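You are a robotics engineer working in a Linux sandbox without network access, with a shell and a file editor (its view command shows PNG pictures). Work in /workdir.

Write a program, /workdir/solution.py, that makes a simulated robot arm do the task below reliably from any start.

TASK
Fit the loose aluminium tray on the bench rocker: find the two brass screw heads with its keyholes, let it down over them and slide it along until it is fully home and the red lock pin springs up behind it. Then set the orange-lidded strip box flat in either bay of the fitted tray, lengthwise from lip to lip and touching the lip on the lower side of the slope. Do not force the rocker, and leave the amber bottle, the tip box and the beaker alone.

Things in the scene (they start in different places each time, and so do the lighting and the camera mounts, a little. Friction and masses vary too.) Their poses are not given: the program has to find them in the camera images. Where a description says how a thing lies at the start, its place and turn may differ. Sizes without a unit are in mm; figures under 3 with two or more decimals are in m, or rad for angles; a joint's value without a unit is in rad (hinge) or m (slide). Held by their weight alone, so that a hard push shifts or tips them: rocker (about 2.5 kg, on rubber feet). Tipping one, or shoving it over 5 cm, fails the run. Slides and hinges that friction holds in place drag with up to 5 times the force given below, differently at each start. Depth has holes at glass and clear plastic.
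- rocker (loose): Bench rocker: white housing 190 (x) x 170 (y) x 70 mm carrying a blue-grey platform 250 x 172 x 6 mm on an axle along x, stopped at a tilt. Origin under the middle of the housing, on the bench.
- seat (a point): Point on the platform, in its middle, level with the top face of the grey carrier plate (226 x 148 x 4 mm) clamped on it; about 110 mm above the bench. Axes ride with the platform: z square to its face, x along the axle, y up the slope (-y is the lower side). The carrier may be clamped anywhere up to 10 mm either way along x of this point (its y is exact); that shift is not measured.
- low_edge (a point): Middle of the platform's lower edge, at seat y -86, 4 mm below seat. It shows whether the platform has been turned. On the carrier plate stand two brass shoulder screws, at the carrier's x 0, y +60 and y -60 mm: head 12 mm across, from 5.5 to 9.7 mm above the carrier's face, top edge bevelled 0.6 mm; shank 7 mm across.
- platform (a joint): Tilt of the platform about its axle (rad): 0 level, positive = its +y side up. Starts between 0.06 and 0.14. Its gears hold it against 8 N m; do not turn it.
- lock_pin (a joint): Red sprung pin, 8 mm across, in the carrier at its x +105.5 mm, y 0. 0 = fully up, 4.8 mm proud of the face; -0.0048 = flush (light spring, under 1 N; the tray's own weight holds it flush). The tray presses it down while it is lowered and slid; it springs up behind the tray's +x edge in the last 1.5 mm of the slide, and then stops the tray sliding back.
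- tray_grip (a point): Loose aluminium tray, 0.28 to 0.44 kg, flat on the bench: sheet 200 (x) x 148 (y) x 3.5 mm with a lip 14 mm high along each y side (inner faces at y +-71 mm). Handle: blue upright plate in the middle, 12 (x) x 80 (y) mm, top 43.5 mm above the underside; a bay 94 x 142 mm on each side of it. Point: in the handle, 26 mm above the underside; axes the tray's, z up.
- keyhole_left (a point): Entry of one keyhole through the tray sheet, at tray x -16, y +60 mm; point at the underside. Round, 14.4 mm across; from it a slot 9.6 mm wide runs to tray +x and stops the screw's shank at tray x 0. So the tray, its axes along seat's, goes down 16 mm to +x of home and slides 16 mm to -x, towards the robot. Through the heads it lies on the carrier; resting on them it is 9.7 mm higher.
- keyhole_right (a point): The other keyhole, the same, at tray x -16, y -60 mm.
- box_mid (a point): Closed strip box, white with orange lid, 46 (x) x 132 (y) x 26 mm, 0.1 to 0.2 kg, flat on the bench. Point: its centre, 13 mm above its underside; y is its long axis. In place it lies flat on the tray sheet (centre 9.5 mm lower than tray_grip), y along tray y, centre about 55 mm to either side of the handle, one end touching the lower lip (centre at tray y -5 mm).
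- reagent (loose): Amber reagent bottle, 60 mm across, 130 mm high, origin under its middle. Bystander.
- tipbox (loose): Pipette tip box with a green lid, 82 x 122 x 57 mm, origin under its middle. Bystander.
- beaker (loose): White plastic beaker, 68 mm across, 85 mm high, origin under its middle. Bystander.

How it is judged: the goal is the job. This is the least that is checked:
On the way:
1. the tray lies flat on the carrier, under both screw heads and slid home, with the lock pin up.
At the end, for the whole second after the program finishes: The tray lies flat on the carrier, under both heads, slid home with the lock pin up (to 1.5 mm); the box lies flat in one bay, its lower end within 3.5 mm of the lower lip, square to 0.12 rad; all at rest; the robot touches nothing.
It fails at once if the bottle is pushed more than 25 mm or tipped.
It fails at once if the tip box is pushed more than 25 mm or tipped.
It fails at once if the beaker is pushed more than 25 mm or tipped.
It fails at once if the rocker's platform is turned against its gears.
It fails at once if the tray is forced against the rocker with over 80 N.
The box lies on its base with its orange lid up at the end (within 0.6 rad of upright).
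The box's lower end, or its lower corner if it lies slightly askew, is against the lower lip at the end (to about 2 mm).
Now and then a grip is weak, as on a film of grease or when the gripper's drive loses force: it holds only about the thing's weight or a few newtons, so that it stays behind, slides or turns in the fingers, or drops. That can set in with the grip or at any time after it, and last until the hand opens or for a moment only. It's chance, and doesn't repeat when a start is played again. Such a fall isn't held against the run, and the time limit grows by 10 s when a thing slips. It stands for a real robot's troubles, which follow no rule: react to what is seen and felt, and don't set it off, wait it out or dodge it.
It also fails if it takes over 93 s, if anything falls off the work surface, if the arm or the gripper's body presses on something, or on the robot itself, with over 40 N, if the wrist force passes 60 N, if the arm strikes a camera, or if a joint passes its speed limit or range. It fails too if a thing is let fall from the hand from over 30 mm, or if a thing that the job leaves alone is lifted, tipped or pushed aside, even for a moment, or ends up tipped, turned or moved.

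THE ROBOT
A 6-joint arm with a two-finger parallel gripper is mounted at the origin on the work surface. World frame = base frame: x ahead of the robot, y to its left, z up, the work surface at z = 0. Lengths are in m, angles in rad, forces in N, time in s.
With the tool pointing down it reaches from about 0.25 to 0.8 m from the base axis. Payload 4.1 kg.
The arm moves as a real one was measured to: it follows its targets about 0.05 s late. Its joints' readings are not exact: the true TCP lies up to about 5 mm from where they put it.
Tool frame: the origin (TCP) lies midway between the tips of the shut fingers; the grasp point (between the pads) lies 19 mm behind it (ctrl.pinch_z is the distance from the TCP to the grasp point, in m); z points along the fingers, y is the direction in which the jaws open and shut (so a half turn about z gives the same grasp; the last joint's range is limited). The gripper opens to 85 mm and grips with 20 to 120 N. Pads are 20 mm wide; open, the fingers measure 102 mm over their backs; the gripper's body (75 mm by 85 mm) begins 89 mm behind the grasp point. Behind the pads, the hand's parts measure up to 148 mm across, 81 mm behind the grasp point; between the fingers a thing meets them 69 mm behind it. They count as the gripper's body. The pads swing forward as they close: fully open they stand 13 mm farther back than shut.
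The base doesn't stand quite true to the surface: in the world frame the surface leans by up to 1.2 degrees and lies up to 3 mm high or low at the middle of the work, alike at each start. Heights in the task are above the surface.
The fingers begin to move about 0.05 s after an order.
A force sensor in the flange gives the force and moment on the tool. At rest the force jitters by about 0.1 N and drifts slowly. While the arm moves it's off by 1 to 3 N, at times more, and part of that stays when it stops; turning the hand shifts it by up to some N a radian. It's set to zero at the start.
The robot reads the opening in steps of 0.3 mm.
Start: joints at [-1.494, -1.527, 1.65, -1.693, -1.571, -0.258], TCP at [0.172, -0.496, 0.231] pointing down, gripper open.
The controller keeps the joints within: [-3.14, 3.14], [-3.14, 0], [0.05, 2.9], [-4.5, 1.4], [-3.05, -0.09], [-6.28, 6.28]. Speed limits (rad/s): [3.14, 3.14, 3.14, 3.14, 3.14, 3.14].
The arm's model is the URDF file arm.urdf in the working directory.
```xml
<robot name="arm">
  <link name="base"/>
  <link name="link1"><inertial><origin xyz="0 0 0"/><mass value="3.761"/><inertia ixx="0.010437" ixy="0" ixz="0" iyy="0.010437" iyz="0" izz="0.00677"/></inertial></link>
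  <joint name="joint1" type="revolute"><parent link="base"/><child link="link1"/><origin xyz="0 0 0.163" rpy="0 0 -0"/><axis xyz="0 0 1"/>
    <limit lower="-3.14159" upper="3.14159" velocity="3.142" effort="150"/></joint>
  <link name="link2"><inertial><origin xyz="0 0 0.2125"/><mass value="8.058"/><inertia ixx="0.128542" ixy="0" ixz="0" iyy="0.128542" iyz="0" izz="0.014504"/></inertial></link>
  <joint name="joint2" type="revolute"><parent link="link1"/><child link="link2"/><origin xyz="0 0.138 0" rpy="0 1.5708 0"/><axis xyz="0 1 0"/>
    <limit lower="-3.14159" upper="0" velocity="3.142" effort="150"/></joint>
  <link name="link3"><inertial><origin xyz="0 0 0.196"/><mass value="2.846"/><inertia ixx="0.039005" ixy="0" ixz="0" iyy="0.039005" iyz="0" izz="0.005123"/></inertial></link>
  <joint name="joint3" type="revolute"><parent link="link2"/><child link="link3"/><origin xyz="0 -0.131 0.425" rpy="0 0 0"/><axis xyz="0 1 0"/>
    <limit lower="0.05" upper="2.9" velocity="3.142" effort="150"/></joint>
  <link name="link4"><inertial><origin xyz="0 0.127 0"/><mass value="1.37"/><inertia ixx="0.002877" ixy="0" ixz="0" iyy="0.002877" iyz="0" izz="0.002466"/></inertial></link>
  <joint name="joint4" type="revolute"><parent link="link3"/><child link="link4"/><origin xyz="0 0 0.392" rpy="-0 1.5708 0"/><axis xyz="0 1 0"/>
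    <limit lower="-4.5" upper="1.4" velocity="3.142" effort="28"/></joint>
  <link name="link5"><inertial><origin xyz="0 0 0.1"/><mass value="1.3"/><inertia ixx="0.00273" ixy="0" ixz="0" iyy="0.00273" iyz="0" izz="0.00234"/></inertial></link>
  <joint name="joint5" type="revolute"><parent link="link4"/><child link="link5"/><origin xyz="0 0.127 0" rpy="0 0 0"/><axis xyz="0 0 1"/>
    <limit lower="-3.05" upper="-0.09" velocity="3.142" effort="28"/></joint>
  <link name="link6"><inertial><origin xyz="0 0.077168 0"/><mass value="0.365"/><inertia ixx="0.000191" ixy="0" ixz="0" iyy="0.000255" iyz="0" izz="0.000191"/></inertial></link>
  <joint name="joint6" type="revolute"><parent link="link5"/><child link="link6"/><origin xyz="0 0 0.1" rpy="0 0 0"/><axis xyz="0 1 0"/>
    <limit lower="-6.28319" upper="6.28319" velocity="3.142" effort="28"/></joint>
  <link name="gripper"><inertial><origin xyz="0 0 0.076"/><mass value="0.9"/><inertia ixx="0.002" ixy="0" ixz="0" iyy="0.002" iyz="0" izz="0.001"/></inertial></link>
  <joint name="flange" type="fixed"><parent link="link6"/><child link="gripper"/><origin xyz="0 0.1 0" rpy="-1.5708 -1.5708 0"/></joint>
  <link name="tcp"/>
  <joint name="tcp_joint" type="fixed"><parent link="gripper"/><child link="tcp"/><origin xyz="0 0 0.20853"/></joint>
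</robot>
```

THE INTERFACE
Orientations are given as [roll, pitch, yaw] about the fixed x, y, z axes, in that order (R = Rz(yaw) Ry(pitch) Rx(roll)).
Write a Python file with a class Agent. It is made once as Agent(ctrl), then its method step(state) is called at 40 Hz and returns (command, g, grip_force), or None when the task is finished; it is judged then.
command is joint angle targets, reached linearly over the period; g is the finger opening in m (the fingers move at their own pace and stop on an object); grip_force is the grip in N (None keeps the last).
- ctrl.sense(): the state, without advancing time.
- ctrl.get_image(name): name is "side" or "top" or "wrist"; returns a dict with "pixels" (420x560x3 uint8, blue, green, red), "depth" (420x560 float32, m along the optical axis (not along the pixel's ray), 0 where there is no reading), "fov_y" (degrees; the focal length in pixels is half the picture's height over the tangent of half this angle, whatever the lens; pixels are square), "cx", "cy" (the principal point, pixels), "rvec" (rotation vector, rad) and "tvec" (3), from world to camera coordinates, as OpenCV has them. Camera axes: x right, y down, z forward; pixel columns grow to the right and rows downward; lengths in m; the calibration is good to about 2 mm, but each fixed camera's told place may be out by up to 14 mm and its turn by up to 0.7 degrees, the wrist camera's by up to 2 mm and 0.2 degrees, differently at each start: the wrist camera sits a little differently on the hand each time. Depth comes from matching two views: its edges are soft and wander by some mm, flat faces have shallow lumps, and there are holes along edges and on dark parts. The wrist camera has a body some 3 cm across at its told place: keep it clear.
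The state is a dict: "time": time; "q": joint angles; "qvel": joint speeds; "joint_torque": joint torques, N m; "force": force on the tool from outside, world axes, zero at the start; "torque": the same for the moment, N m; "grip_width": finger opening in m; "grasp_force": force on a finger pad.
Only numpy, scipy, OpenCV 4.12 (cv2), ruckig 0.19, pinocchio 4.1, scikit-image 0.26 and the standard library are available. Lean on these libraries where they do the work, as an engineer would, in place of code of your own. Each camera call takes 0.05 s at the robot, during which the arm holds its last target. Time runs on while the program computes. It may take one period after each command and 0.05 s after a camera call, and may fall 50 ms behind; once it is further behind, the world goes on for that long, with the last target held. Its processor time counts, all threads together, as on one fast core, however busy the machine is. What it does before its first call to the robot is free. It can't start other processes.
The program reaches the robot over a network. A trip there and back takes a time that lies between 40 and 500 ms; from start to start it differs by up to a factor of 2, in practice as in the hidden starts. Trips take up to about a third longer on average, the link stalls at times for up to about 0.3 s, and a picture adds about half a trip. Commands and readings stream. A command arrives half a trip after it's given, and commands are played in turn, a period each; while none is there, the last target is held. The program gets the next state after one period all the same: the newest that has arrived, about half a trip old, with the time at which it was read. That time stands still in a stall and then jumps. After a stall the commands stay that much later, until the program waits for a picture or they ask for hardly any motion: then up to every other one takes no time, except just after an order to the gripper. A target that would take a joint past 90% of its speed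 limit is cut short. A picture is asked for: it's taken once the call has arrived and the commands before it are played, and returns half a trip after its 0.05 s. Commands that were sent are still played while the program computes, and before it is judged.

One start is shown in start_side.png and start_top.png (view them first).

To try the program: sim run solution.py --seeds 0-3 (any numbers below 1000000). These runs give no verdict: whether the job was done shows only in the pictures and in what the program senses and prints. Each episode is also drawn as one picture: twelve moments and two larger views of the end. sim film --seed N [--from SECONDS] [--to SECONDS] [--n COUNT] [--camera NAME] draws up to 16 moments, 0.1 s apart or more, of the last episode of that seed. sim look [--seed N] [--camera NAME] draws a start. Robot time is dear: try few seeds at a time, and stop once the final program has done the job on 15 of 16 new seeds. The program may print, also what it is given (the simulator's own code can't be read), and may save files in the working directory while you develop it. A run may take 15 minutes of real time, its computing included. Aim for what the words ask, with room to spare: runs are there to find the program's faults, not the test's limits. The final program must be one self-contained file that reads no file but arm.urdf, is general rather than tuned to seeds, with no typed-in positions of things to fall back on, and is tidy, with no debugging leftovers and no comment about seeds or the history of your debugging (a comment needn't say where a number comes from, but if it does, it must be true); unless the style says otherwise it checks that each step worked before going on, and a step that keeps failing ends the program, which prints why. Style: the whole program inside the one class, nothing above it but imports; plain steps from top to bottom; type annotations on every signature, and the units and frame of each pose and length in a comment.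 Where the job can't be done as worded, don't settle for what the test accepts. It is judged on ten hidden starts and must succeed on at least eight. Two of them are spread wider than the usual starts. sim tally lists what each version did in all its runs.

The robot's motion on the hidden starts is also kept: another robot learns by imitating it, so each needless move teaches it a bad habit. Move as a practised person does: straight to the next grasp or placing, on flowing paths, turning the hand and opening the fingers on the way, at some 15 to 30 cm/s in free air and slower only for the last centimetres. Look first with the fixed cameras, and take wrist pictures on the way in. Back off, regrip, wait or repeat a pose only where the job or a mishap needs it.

View /workdir/start_side.png

View /workdir/start_top.png

```bash
cd /workdir; ls -la; sim --help; sim run --help; sim look --help; sim film --help; nproc; python -V
```

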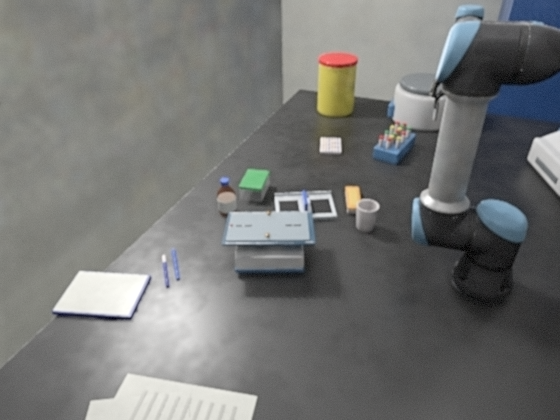

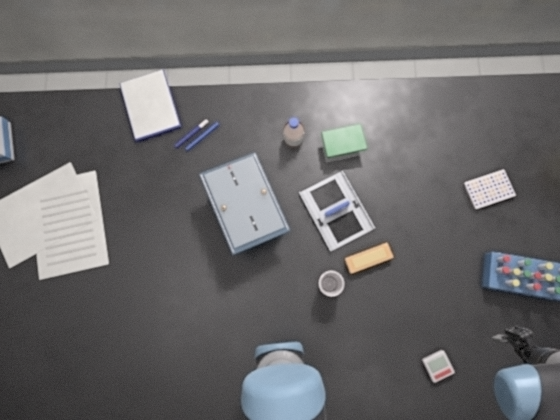

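```text
total 616
drwxr-xr-x  3 agent agent   4096 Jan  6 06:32 .
drwxr-xr-x 23 root  root    4096 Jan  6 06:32 ..
-rw-r--r--  1 agent agent   2854 Jan  1  1970 arm.urdf
drwxr-xr-x  2 agent agent   4096 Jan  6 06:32 pics
-rw-r--r--  1 agent agent 303844 Jan  1  1970 start_side.png
-rw-r--r--  1 agent agent 304832 Jan  1  1970 start_top.png
usage: sim [-h] {run,look,film,tally} ...

positional arguments:
  {run,look,film,tally}

options:
  -h, --help            show this help message and exit
usage: sim run [-h] [--seeds SEEDS] [--film] program

positional arguments:
  program

options:
  -h, --help     show this help message and exit
  --seeds SEEDS
  --film
usage: sim look [-h] [--seed SEED] [--camera CAMERA]

options:
  -h, --help       show this help message and exit
  --seed SEED
  --camera CAMERA
usage: sim film [-h] [--seed SEED] [--from START] [--to STOP] [--n N]
                [--camera CAMERA]

options:
  -h, --help       show this help message and exit
  --seed SEED
  --from START
  --to STOP
  --n N
  --camera CAMERA
4
Python 3.13.15
```

```bash
cd /workdir; ls -la pics; for s in 0 1 2 3; do sim look --seed $s; done; sim look --seed 0 --camera wrist; sim tally; ls -la pics; python -c "import matplotlib; print(matplotlib.__version__)"; pip list 2>/dev/null
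```

```text
total 8
drwxr-xr-x 2 agent agent 4096 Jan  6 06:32 .
drwxr-xr-x 3 agent agent 4096 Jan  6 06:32 ..
picture: /workdir/pics/look_1.png
picture: /workdir/pics/look_2.png
picture: /workdir/pics/look_3.png
picture: /workdir/pics/look_4.png
picture: /workdir/pics/look_5.png
no runs yet
total 1512
drwxr-xr-x 2 agent agent   4096 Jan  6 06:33 .
drwxr-xr-x 3 agent agent   4096 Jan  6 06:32 ..
-rw-r--r-- 1 agent agent 302872 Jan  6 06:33 look_1.png
-rw-r--r-- 1 agent agent 333056 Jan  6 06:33 look_2.png
-rw-r--r-- 1 agent agent 302904 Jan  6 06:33 look_3.png
-rw-r--r-- 1 agent agent 305452 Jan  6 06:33 look_4.png
-rw-r--r-- 1 agent agent 290245 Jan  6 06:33 look_5.png
Traceback (most recent call last):
  File "<string>", line 1, in <module>
    import matplotlib; print(matplotlib.__version__)
    ^^^^^^^^^^^^^^^^^
ModuleNotFoundError: No module named 'matplotlib'
```

```bash
cd /workdir; python -c "
import cv2,numpy as np
im=[cv2.imread(f'pics/look_{i}.png') for i in range(1,6)]
print([i.shape for i in im])
im.append(im[0]*0)
cv2.imwrite('pics/m.png',np.vstack([np.hstack(im[:3]),np.hstack(im[3:])]))"
```

View /workdir/pics/m.png

```text
[(420, 560, 3), (420, 560, 3), (420, 560, 3), (420, 560, 3), (420, 560, 3)]
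```

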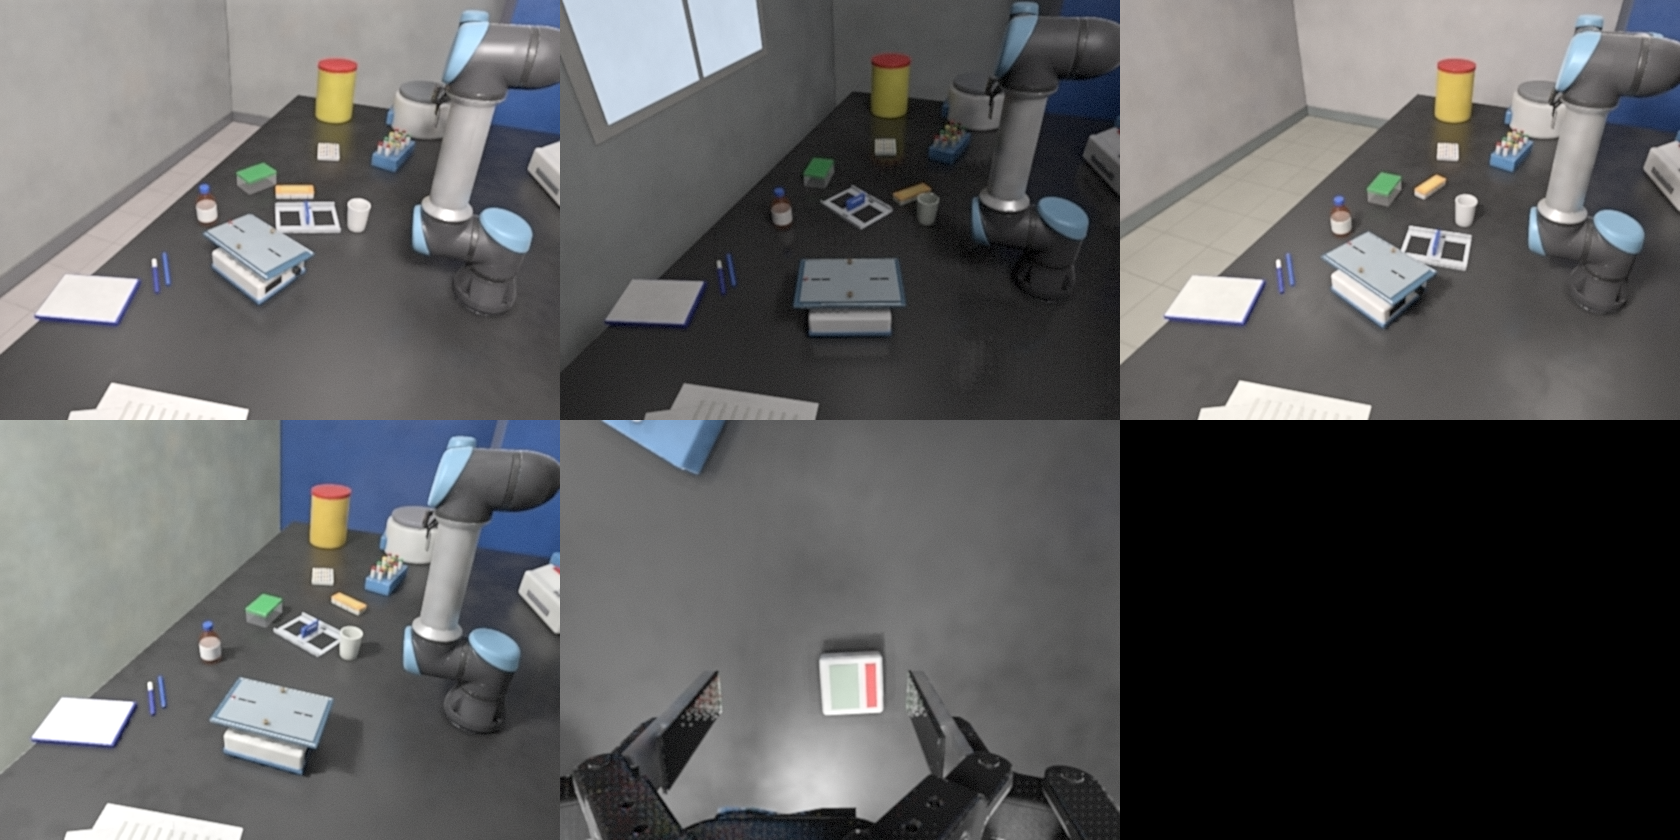

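```bash
cd /workdir; mkdir -p dev data; cat > dev/grab.py <<'E'
import numpy as np, pickle, time, os
class Agent:
    def __init__(s, ctrl):
        s.c=ctrl
        print([a for a in dir(ctrl) if not a.startswith('_')], ctrl.pinch_z)
    def step(s, st):
        d={'state':st}
        for n in ('top','side','wrist'):
            d[n]=s.c.get_image(n); print(n, s.c.sense()['time'], {k:v for k,v in d[n].items() if k not in('pixels','depth')})
        print(st)
        h=int(d['top']['tvec'][0]*1e7)%100000
        pickle.dump(d,open(f'/workdir/data/start_{h}.pkl','wb')); print('saved',h)
        return None
E
sim run dev/grab.py --seeds 0-7; ls data pics
```

```text
seed 0: ran (1.92 s)
  peaks (forces smoothed over 0.04 s; joint_speed as a share of its limit): {'wrist_N': 0.02, 'joint_speed': 0.0}
  printed:
    ['Unreachable', 'get_image', 'pinch_z', 'sense'] 0.0188
    top 0.15 {'fov_y': 54.177022585943966, 'cx': 281.80369501495323, 'cy': 212.28256290509995, 'rvec': array([ 2.07424183, -2.14161849,  0.23106399]), 'tvec': array([-0.01086073,  0.58535091,  1.1093872 ])}
    side 0.375 {'fov_y': 53.003478851057395, 'cx': 283.6481358433526, 'cy': 209.92450532610872, 'rvec': array([ 0.51955713, -2.58482133,  1.3561826 ]), 'tvec': array([0.52007836, 0.20471404, 1.10701091])}
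    wrist 0.575 {'fov_y': 54.52818481167242, 'cx': 279.9264187078039, 'cy': 209.80966623054013, 'rvec': array([-0.51371582,  3.03874152,  0.35723498]), 'tvec': array([-0.01168676,  0.48057305,  0.54617237])}
    {'time': 0.0, 'q': array([-1.494108, -1.527096,  1.649604, -1.6932  , -1.5708  , -0.258108]), 'qvel': array([ 1.28141540e-03, -1.17041675e-03, -3.03490978e-03, -1.26359272e-03,
           -2.79116611e-03, -6.68616568e-05]), 'joint_torque': array([-3.29164165e-01, -2.51631087e+01, -2.29173863e+01, -2.51155982e+00,
           -2.94978033e-02,  5.71111579e-03]), 'force': array([0., 0., 0.]), 'torque': array([-5.68676338e-05, -8.00145776e-04,  4.84016501e-04]), 'grasp_force': 0.0, 'grip_width': 0.08552599999999999}
    saved 91393
seed 1: ran (2.0 s)
  peaks (forces smoothed over 0.04 s; joint_speed as a share of its limit): {'wrist_N': 0.02, 'joint_speed': 0.0}
  printed:
    ['Unreachable', 'get_image', 'pinch_z', 'sense'] 0.0188
    top 0.1667 {'fov_y': 54.177022585943966, 'cx': 281.80369501495323, 'cy': 212.28256290509995, 'rvec': array([ 2.05433827, -2.14199716,  0.22771796]), 'tvec': array([0.01915188, 0.57041021, 1.12441743])}
    side 0.4083 {'fov_y': 53.003478851057395, 'cx': 283.6481358433526, 'cy': 209.92450532610872, 'rvec': array([ 0.45453462, -2.58603403,  1.34203378]), 'tvec': array([0.52795472, 0.18349267, 1.12933739])}
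    wrist 0.6333 {'fov_y': 54.52818481167242, 'cx': 279.9264187078039, 'cy': 209.80966623054013, 'rvec': array([-0.513716  ,  3.03874158,  0.35723526]), 'tvec': array([-0.01168701,  0.48057234,  0.54617483])}
    {'time': 0.0, 'q': array([-1.494096, -1.527096,  1.649604, -1.6932  , -1.5708  , -0.258096]), 'qvel': array([-9.20385150e-04,  3.81699077e-04, -2.56530368e-03, -7.09613648e-05,
            3.33575755e-03,  2.71130501e-03]), 'joint_torque': array([-3.26072808e-01, -2.51818022e+01, -2.29103307e+01, -2.50944277e+00,
           -1.37449326e-02,  1.32840966e-02]), 'force': array([0., 0., 0.]), 'torque': array([0.00927414, 0.00618241, 0.0034946 ]), 'grasp_force': 0.0, 'grip_width': 0.08552599999999999}
    saved 91518
seed 2: ran (1.97 s)
  peaks (forces smoothed over 0.04 s; joint_speed as a share of its limit): {'wrist_N': 0.02, 'joint_speed': 0.0}
  printed:
    ['Unreachable', 'get_image', 'pinch_z', 'sense'] 0.0188
    top 0.1667 {'fov_y': 54.177022585943966, 'cx': 281.80369501495323, 'cy': 212.28256290509995, 'rvec': array([ 1.9889435 , -2.22084371,  0.251204  ]), 'tvec': array([0.03895431, 0.58948401, 1.13496499])}
    side 0.3833 {'fov_y': 53.003478851057395, 'cx': 283.6481358433526, 'cy': 209.92450532610872, 'rvec': array([ 0.50252445, -2.57753174,  1.33573565]), 'tvec': array([0.54499166, 0.20775278, 1.14103263])}
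    wrist 0.6083 {'fov_y': 54.52818481167242, 'cx': 279.9264187078039, 'cy': 209.80966623054013, 'rvec': array([-0.51371591,  3.03874163,  0.3572352 ]), 'tvec': array([-0.01168694,  0.48056885,  0.54617674])}
    {'time': 0.0, 'q': array([-1.494096, -1.527096,  1.649604, -1.6932  , -1.5708  , -0.258096]), 'qvel': array([-0.00131744, -0.00160622,  0.00217836,  0.00121034,  0.00179297,
           -0.00240806]), 'joint_torque': array([-3.29112954e-01, -2.51943681e+01, -2.29179434e+01, -2.51184401e+00,
           -2.82042813e-02, -1.02598192e-02]), 'force': array([0., 0., 0.]), 'torque': array([-0.00014237,  0.00134733,  0.00101601]), 'grasp_force': 0.0, 'grip_width': 0.08552599999999999}
    saved 89543
seed 3: ran (1.87 s)
  peaks (forces smoothed over 0.04 s; joint_speed as a share of its limit): {'wrist_N': 0.02, 'joint_speed': 0.0}
  printed:
    ['Unreachable', 'get_image', 'pinch_z', 'sense'] 0.0188
    top 0.1417 {'fov_y': 54.177022585943966, 'cx': 281.80369501495323, 'cy': 212.28256290509995, 'rvec': array([ 2.14582168, -2.09608302,  0.20012224]), 'tvec': array([-0.02114128,  0.56284545,  1.1518146 ])}
    side 0.3333 {'fov_y': 53.003478851057395, 'cx': 283.6481358433526, 'cy': 209.92450532610872, 'rvec': array([ 0.48841249, -2.55667871,  1.40089828]), 'tvec': array([0.50968968, 0.2220737 , 1.13496415])}
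    wrist 0.525 {'fov_y': 54.52818481167242, 'cx': 279.9264187078039, 'cy': 209.80966623054013, 'rvec': array([-0.51371589,  3.03874159,  0.35723523]), 'tvec': array([-0.01168676,  0.48057153,  0.54617361])}
    {'time': 0.0, 'q': array([-1.494096, -1.527096,  1.649604, -1.6932  , -1.570788, -0.258096]), 'qvel': array([-0.00184179,  0.00141127,  0.00050206,  0.00184415, -0.0007653 ,
           -0.00166035]), 'joint_torque': array([-3.41044336e-01, -2.52154801e+01, -2.29211549e+01, -2.49585073e+00,
           -2.14772615e-02, -2.03541724e-03]), 'force': array([0., 0., 0.]), 'torque': array([-0.00730102,  0.00114354,  0.00556575]), 'grasp_force': 0.0, 'grip_width': 0.08552599999999999}
    saved 88588
seed 4: ran (1.92 s)
  peaks (forces smoothed over 0.04 s; joint_speed as a share of its limit): {'wrist_N': 0.02, 'joint_speed': 0.0}
  printed:
    ['Unreachable', 'get_image', 'pinch_z', 'sense'] 0.0188
    top 0.1583 {'fov_y': 54.177022585943966, 'cx': 281.80369501495323, 'cy': 212.28256290509995, 'rvec': array([ 2.18764251, -2.00897152,  0.2338701 ]), 'tvec': array([-0.05643853,  0.5710948 ,  1.12372334])}
    side 0.3417 {'fov_y': 53.003478851057395, 'cx': 283.6481358433526, 'cy': 209.92450532610872, 'rvec': array([ 0.46435838, -2.61785607,  1.3343955 ]), 'tvec': array([0.50716069, 0.20086649, 1.12463946])}
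    wrist 0.5667 {'fov_y': 54.52818481167242, 'cx': 279.9264187078039, 'cy': 209.80966623054013, 'rvec': array([-0.5137156 ,  3.03874156,  0.35723553]), 'tvec': array([-0.01168697,  0.48057317,  0.54617536])}
    {'time': 0.0, 'q': array([-1.494096, -1.527096,  1.649604, -1.6932  , -1.5708  , -0.258096]), 'qvel': array([-0.00065875,  0.00057439, -0.00075203, -0.00135968, -0.00160587,
            0.00069052]), 'joint_torque': array([-3.31599062e-01, -2.52054288e+01, -2.29212188e+01, -2.50619081e+00,
           -4.09531578e-02, -7.79202861e-03]), 'force': array([0., 0., 0.]), 'torque': array([ 0.00129514, -0.00242235,  0.01133541]), 'grasp_force': 0.0, 'grip_width': 0.08552599999999999}
    saved 35615
seed 5: ran (1.97 s)
  peaks (forces smoothed over 0.04 s; joint_speed as a share of its limit): {'wrist_N': 0.02, 'joint_speed': 0.0}
  printed:
    ['Unreachable', 'get_image', 'pinch_z', 'sense'] 0.0188
    top 0.1667 {'fov_y': 54.177022585943966, 'cx': 281.80369501495323, 'cy': 212.28256290509995, 'rvec': array([ 2.09633725, -2.13807016,  0.24912007]), 'tvec': array([-0.01515457,  0.57051637,  1.11762846])}
    side 0.3917 {'fov_y': 53.003478851057395, 'cx': 283.6481358433526, 'cy': 209.92450532610872, 'rvec': array([ 0.45672439, -2.56416987,  1.34743936]), 'tvec': array([0.52417753, 0.20183812, 1.1282309 ])}
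    wrist 0.6167 {'fov_y': 54.52818481167242, 'cx': 279.9264187078039, 'cy': 209.80966623054013, 'rvec': array([-0.51371591,  3.03874163,  0.3572352 ]), 'tvec': array([-0.01168675,  0.48056913,  0.54617514])}
    {'time': 0.0, 'q': array([-1.494096, -1.527096,  1.649604, -1.6932  , -1.5708  , -0.258108]), 'qvel': array([ 0.00055442,  0.00318073, -0.00139866, -0.00278026,  0.000845  ,
           -0.00011692]), 'joint_torque': array([-3.30188987e-01, -2.52315562e+01, -2.29354973e+01, -2.49962033e+00,
           -4.47792620e-02,  6.64572994e-03]), 'force': array([0., 0., 0.]), 'torque': array([-0.01090909, -0.00383685, -0.0009307 ]), 'grasp_force': 0.0, 'grip_width': 0.08552599999999999}
    saved 48455
seed 6: ran (2.17 s)
  peaks (forces smoothed over 0.04 s; joint_speed as a share of its limit): {'wrist_N': 0.02, 'joint_speed': 0.0}
  printed:
    ['Unreachable', 'get_image', 'pinch_z', 'sense'] 0.0188
    top 0.2083 {'fov_y': 54.177022585943966, 'cx': 281.80369501495323, 'cy': 212.28256290509995, 'rvec': array([ 2.13557189, -2.10042952,  0.22515206]), 'tvec': array([-0.04182989,  0.58252858,  1.12726309])}
    side 0.4917 {'fov_y': 53.003478851057395, 'cx': 283.6481358433526, 'cy': 209.92450532610872, 'rvec': array([ 0.48987674, -2.57961003,  1.3806941 ]), 'tvec': array([0.50839967, 0.22783656, 1.12821227])}
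    wrist 0.7917 {'fov_y': 54.52818481167242, 'cx': 279.9264187078039, 'cy': 209.80966623054013, 'rvec': array([-0.51371624,  3.03874153,  0.35723567]), 'tvec': array([-0.0116869 ,  0.48057208,  0.54617453])}
    {'time': 0.0, 'q': array([-1.494108, -1.527108,  1.649604, -1.6932  , -1.5708  , -0.258096]), 'qvel': array([-0.00203201,  0.00256556,  0.00038818, -0.00161108, -0.00115635,
            0.00092806]), 'joint_torque': array([-3.36031904e-01, -2.52069334e+01, -2.29188866e+01, -2.49283161e+00,
           -1.45612378e-02,  6.38339562e-03]), 'force': array([0., 0., 0.]), 'torque': array([ 0.00134931, -0.00730054,  0.00503399]), 'grasp_force': 0.0, 'grip_width': 0.08552599999999999}
    saved 81702
seed 7: ran (2.15 s)
  peaks (forces smoothed over 0.04 s; joint_speed as a share of its limit): {'wrist_N': 0.02, 'joint_speed': 0.0}
  printed:
    ['Unreachable', 'get_image', 'pinch_z', 'sense'] 0.0188
    top 0.2083 {'fov_y': 54.177022585943966, 'cx': 281.80369501495323, 'cy': 212.28256290509995, 'rvec': array([ 2.21259187, -1.96998724,  0.24686766]), 'tvec': array([-0.07106712,  0.57094168,  1.10565216])}
    side 0.4833 {'fov_y': 53.003478851057395, 'cx': 283.6481358433526, 'cy': 209.92450532610872, 'rvec': array([ 0.4705628 , -2.58812015,  1.30732789]), 'tvec': array([0.52399429, 0.17284098, 1.12569915])}
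    wrist 0.7667 {'fov_y': 54.52818481167242, 'cx': 279.9264187078039, 'cy': 209.80966623054013, 'rvec': array([-0.51371624,  3.03874153,  0.35723567]), 'tvec': array([-0.01168731,  0.48057277,  0.54617711])}
    {'time': 0.0, 'q': array([-1.494108, -1.527096,  1.649604, -1.693212, -1.5708  , -0.258108]), 'qvel': array([-1.58042617e-03, -5.92996968e-05,  3.21847277e-04,  3.48296991e-04,
            2.50382671e-03, -1.90732784e-03]), 'joint_torque': array([-3.31969222e-01, -2.51908609e+01, -2.29304411e+01, -2.47923648e+00,
           -3.91274168e-02, -1.98160650e-02]), 'force': array([0., 0., 0.]), 'torque': array([ 0.00860314, -0.00299869, -0.00794331]), 'grasp_force': 0.0, 'grip_width': 0.08552599999999999}
    saved 89329
8 run
data:
start_35615.pkl
start_48455.pkl
start_81702.pkl
start_88588.pkl
start_89329.pkl
start_89543.pkl
start_91393.pkl
start_91518.pkl

pics:
look_1.png
look_2.png
look_3.png
look_4.png
look_5.png
m.png
```

```bash
cd /workdir; i=0; for h in 91393 91518 89543 88588 35615 48455 81702 89329; do mv data/start_$h.pkl data/start$i.pkl; i=$((i+1)); done
cat > dev/u.py <<'E'
import numpy as np, cv2, pickle, pinocchio as pin
np.set_printoptions(precision=4,suppress=True,linewidth=160)
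M=pin.buildModelFromUrdf('/workdir/arm.urdf'); D=M.createData(); F=M.getFrameId('tcp')
def fk(q):
    pin.framesForwardKinematics(M,D,np.array(q)); return D.oMf[F].homogeneous.copy()
def camT(im):
    T=np.eye(4); T[:3,:3]=cv2.Rodrigues(np.array(im['rvec']))[0]; T[:3,3]=im['tvec']; return np.linalg.inv(T)
def foc(im): return 210/np.tan(np.radians(im['fov_y'])/2)
def cloud(im):
    v,u=np.mgrid[:420,:560]; f=foc(im); z=im['depth']
    P=np.stack([(u-im['cx'])/f*z,(v-im['cy'])/f*z,z],-1); T=camT(im)
    return P@T[:3,:3].T+T[:3,3]
def grid(ims,n):
    ims=list(ims)
    while len(ims)%n: ims.append(ims[0]*0)
    return np.vstack([np.hstack(ims[i:i+n]) for i in range(0,len(ims),n)])
def load(p): return pickle.load(open(p,'rb'))
E
cd dev; python -c "
from u import *
o=[];o2=[]
for i in range(8):
    d=load(f'../data/start{i}.pkl'); im=d['top']
    if i==0:
        print(camT(im),camT(d['side'])); print(fk(d['state']['q'])); print(np.linalg.inv(fk(d['state']['q']))@camT(d['wrist']))
    o.append(cv2.resize(im['pixels'][90:330,140:460],None,fx=1.5,fy=1.5,interpolation=cv2.INTER_CUBIC))
    z=cloud(im)[...,2]; c=cv2.applyColorMap(np.clip((z+.02)/.16*255,0,255).astype(np.uint8),cv2.COLORMAP_TURBO); c[im['depth']==0]=0
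    o2.append(cv2.resize(c[90:330,140:460],None,fx=1.5,fy=1.5,interpolation=cv2.INTER_NEAREST))
cv2.imwrite('../pics/m.png',grid(o,4));cv2.imwrite('../pics/m2.png',grid(o2,4))
"
```

View /workdir/pics/m.png

View /workdir/pics/m2.png

```text
[[-0.0318 -0.9762  0.2145  0.3332]
 [-0.9995  0.0314 -0.0056 -0.023 ]
 [-0.0013 -0.2145 -0.9767  1.2091]
 [ 0.      0.      0.      1.    ]] [[-0.9235 -0.2228  0.3123  0.1801]
 [-0.3836  0.5239 -0.7605  0.9342]
 [ 0.0058 -0.8222 -0.5692  0.7954]
 [ 0.      0.      0.      1.    ]]
[[ 0.3286 -0.9445 -0.      0.1725]
 [-0.9445 -0.3286  0.0001 -0.4958]
 [-0.0001 -0.     -1.      0.2311]
 [ 0.      0.      0.      1.    ]]
[[ 0.0002 -0.9728 -0.2318  0.0691]
 [ 1.      0.0001  0.0002  0.0115]
 [-0.0002 -0.2318  0.9728 -0.1887]
 [ 0.      0.      0.      1.    ]]
```

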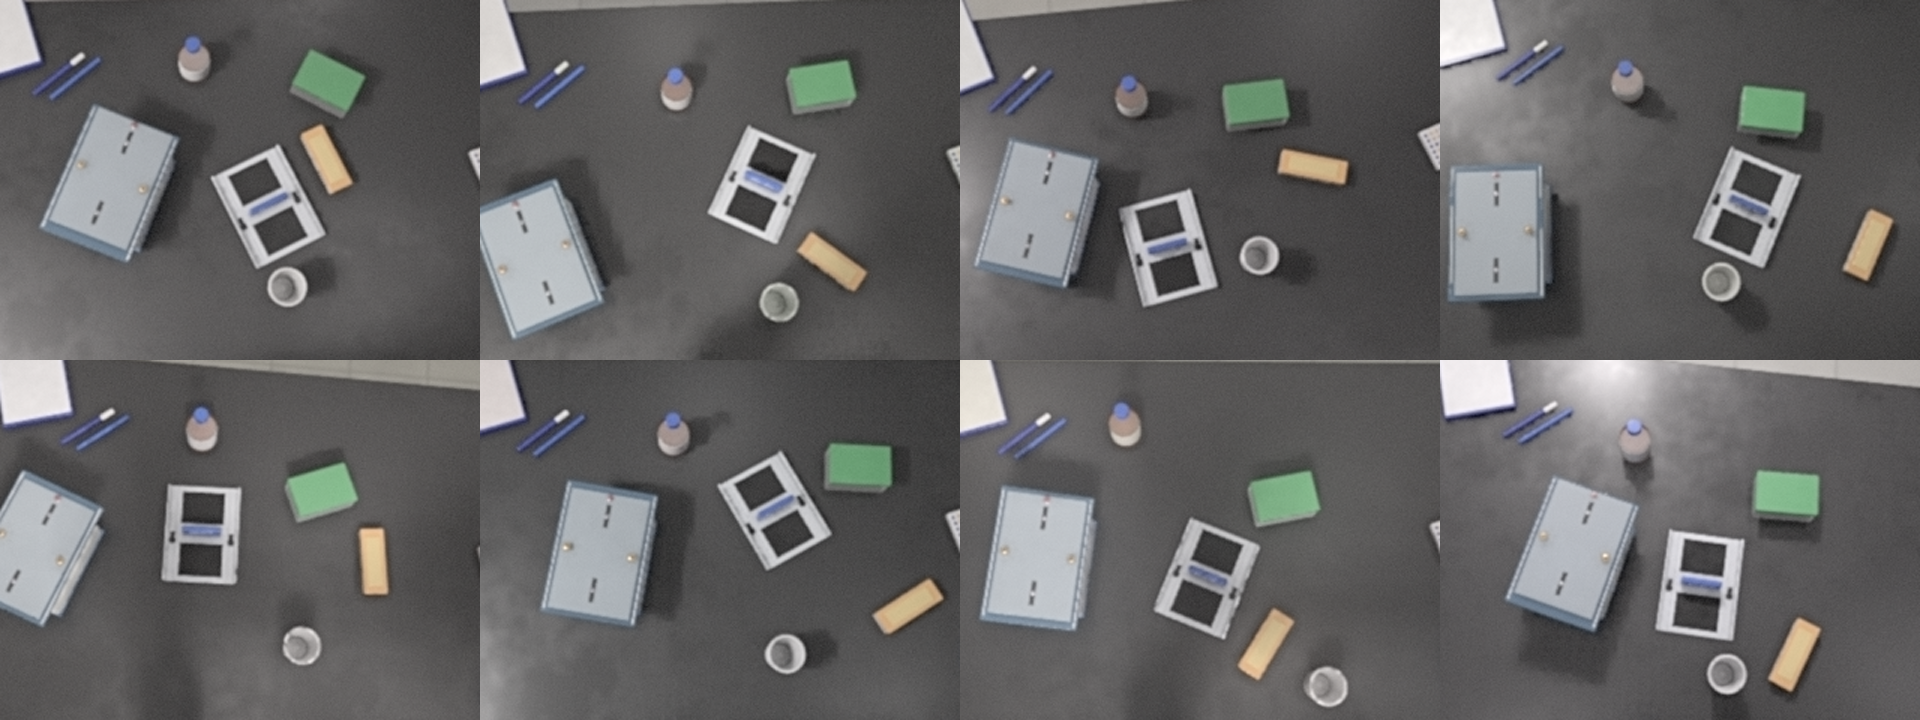

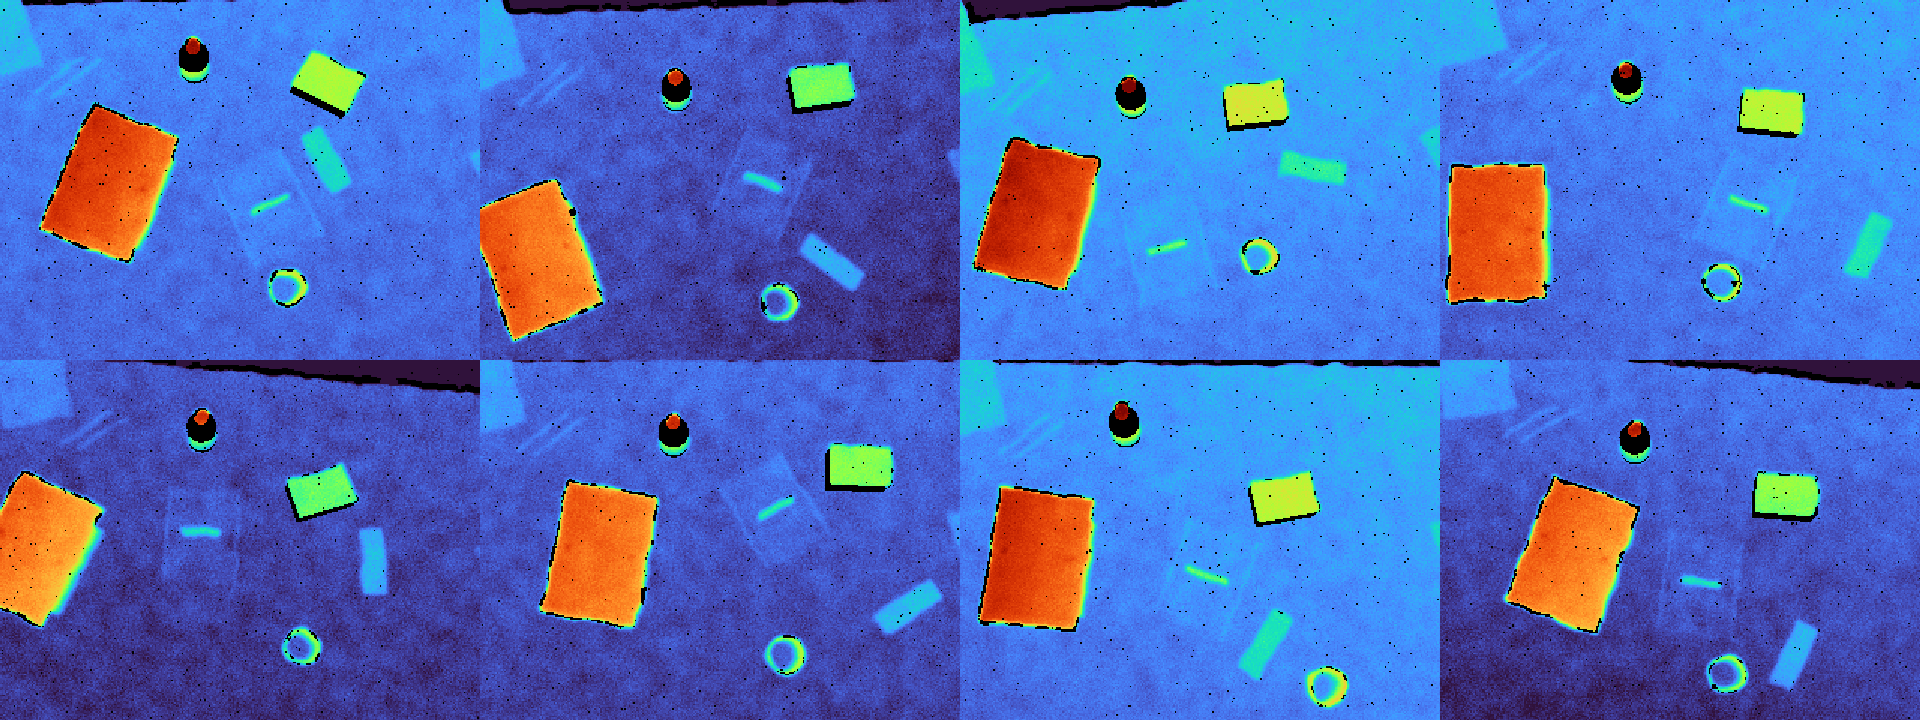

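```bash
cd /workdir/dev; python -c "
from u import *
o=[]
for i in range(8):
    d=load(f'../data/start{i}.pkl'); im=d['top']; P=cloud(im); ok=im['depth']>0
    m=ok&(P[...,0]>.25)&(P[...,0]<.8)&(abs(P[...,1])<.5); p=P[m]; A=np.c_[p[:,:2]-[.5,0],np.ones(len(p))]; k=abs(p[:,2])<.03
    for t in (.01,.005,.004):
        c=np.linalg.lstsq(A[k],p[k,2],rcond=None)[0]; k=abs(A@c-p[:,2])<t
    h=P[...,2]-((P[...,:2]-[.5,0])@c[:2]+c[2])
    print(i,'bench',c,np.std((A@c-p[:,2])[k]))
    hsv=cv2.cvtColor(im['pixels'],cv2.COLOR_BGR2HSV)
    for name,mask in dict(rocker=ok&(h>.085)&(h<.135),blue=ok&(h>.012)&(h<.06)&(hsv[...,0]>100)&(hsv[...,0]<130)&(hsv[...,1]>70),orange=ok&(hsv[...,0]>8)&(hsv[...,0]<25)&(hsv[...,1]>70)&(h<.05)).items():
        mask&=(P[...,0]>.2)&(P[...,0]<.85)&(abs(P[...,1])<.55)
        n,l,s,_=cv2.connectedComponentsWithStats(mask.astype(np.uint8))
        for j in range(1,n):
            if s[j,4]>40:
                q=P[l==j]; r=cv2.minAreaRect(q[:,:2].astype(np.float32)); 
                print('   ',name,s[j,4],np.r_[r[0],r[1],r[2]],np.median(h[l==j]).round(4),np.median(hsv[l==j],0), np.linalg.lstsq(np.c_[q[:,:2],np.ones(len(q))],q[:,2],rcond=None)[0][:2] if name=='rocker' else '')
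d=load('../data/start0.pkl');cv2.imwrite('../pics/m.png',cv2.resize(d['top']['pixels'][140:290,160:400],None,fx=6,fy=6,interpolation=cv2.INTER_CUBIC))
"
```

View /workdir/pics/m.png

```text
0 bench [ 0.0131 -0.0005  0.0018] 0.0020120514550168787
    rocker 67 [ 0.8355  0.0016  0.0229  0.0258 88.3363] 0.1263 [114.  94. 167.] [-0.0685  0.0188]
    rocker 5456 [ 0.5885  0.162   0.181   0.2517 68.4045] 0.1096 [105.  13. 181.] [0.0628 0.1038]
    blue 76 [ 0.5495 -0.1352  0.0118  0.0697 23.7068] 0.0372 [114.  83. 155.] 
    orange 788 [ 0.6451 -0.2611  0.148   0.0623 23.0431] 0.0239 [ 17.  82. 213.] 
1 bench [ 0.0132  0.0081 -0.0075] 0.00202119131268122
    rocker 77 [ 0.7749  0.0222  0.0266  0.0381 89.107 ] 0.1255 [114.  88. 188.] [-0.5114 -0.2237]
    rocker 5519 [ 0.4411  0.2948  0.2541  0.1771 19.4033] 0.1094 [103.  12. 195.] [-0.0123  0.0806]
    blue 89 [ 0.5814 -0.1456  0.0711  0.0169 64.4712] 0.0378 [113.  83. 189.] 
    blue 63 [ 0.3443 -0.5482  0.0034  0.043  89.8298] 0.0299 [106.  93.  92.] 
    orange 832 [ 0.4171 -0.275   0.1446  0.0611 51.2377] 0.0247 [ 17.  80. 189.] 
2 bench [ 0.0214 -0.0001  0.0098] 0.0020271801179045897
    rocker 75 [0.7812 0.0407 0.0389 0.0269 0.9637] 0.1255 [116.  93. 164.] [-0.736  -0.1457]
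    rocker 5383 [ 0.5569  0.2343  0.1804  0.2526 70.6674] 0.1087 [107.  13. 176.] [0.0594 0.0945]
    blue 85 [ 0.475  -0.0018  0.0135  0.0683  8.5101] 0.0356 [115.  85. 143.] 
    orange 839 [ 0.6063 -0.3221  0.1452  0.0652 72.4088] 0.0235 [ 16.  84. 201.] 
3 bench [ 0.0134 -0.0104  0.0038] 0.0020264601168251276
    rocker 70 [0.7743 0.0511 0.0424 0.0236 6.6907] 0.127 [115.   79.5 164.5] [-0.779  -0.2881]
    rocker 5428 [0.4593 0.2834 0.2515 0.1771 2.6565] 0.1098 [104.  13. 176.] [0.0076 0.0516]
    blue 61 [ 0.5284 -0.1963  0.0683  0.0085 66.5809] 0.0378 [114.  80. 137.] 
    orange 840 [ 0.457  -0.4428  0.0593  0.1494 64.813 ] 0.0235 [ 17.  82. 196.] 
4 bench [ 0.0124 -0.0006 -0.0102] 0.002041369268482281
    rocker 71 [ 0.8193  0.038   0.0359  0.0317 28.59  ] 0.123 [114.  93. 184.] [-0.5387 -0.2216]
    rocker 5153 [ 0.5355  0.3353  0.1811  0.2488 70.3845] 0.109 [105.  12. 193.] [0.0458 0.0983]
    blue 72 [0.6104 0.02   0.0148 0.0633 1.973 ] 0.0393 [113.  78. 167.] 
    orange 828 [ 0.5844 -0.3347  0.1483  0.0623  5.3561] 0.0245 [ 16.  80. 219.] 
5 bench [ 0.0161 -0.0021 -0.0064] 0.0020307172381077002
    rocker 71 [ 0.8032  0.0094  0.0236  0.0437 89.5856] 0.1229 [115.  92. 173.] [-0.7689 -0.1638]
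    rocker 5249 [ 0.5525  0.1478  0.1748  0.2539 80.3277] 0.1094 [104.  15. 182.] [0.0212 0.0531]
    blue 75 [ 0.6509 -0.1956  0.0114  0.0767 28.4861] 0.0389 [113.  85. 155.] 
    orange 885 [ 0.4516 -0.4572  0.06    0.1504 29.9936] 0.0243 [ 17.  82. 201.] 
6 bench [ 0.0184 -0.0101  0.0065] 0.00202474718786159
    rocker 85 [ 0.8253  0.07    0.0278  0.0375 85.1314] 0.1249 [115.  82. 184.] [-0.2785 -0.1208]
    rocker 5434 [ 0.5464  0.2188  0.1796  0.2527 84.6587] 0.108 [105.  13. 201.] [0.0278 0.1162]
    orange 859 [ 0.3983 -0.2157  0.0579  0.1429 57.2112] 0.0241 [ 16.  77. 203.] 
7 bench [ 0.0245 -0.0027 -0.0085] 0.0020294216286920667
    rocker 70 [0.7904 0.0577 0.045  0.023  7.6481] 0.128 [117.  61. 199.] [-0.7313 -0.1905]
    rocker 5276 [ 0.5373  0.143   0.1761  0.2542 78.0537] 0.1094 [108.  15. 191.] [0.0418 0.0823]
    blue 100 [ 0.5201 -0.1063  0.0714  0.0111 88.7087] 0.0367 [114.  90. 167.] 
    orange 876 [ 0.4044 -0.3064  0.0569  0.1487 68.4134] 0.0243 [ 16.  82. 215.]
```

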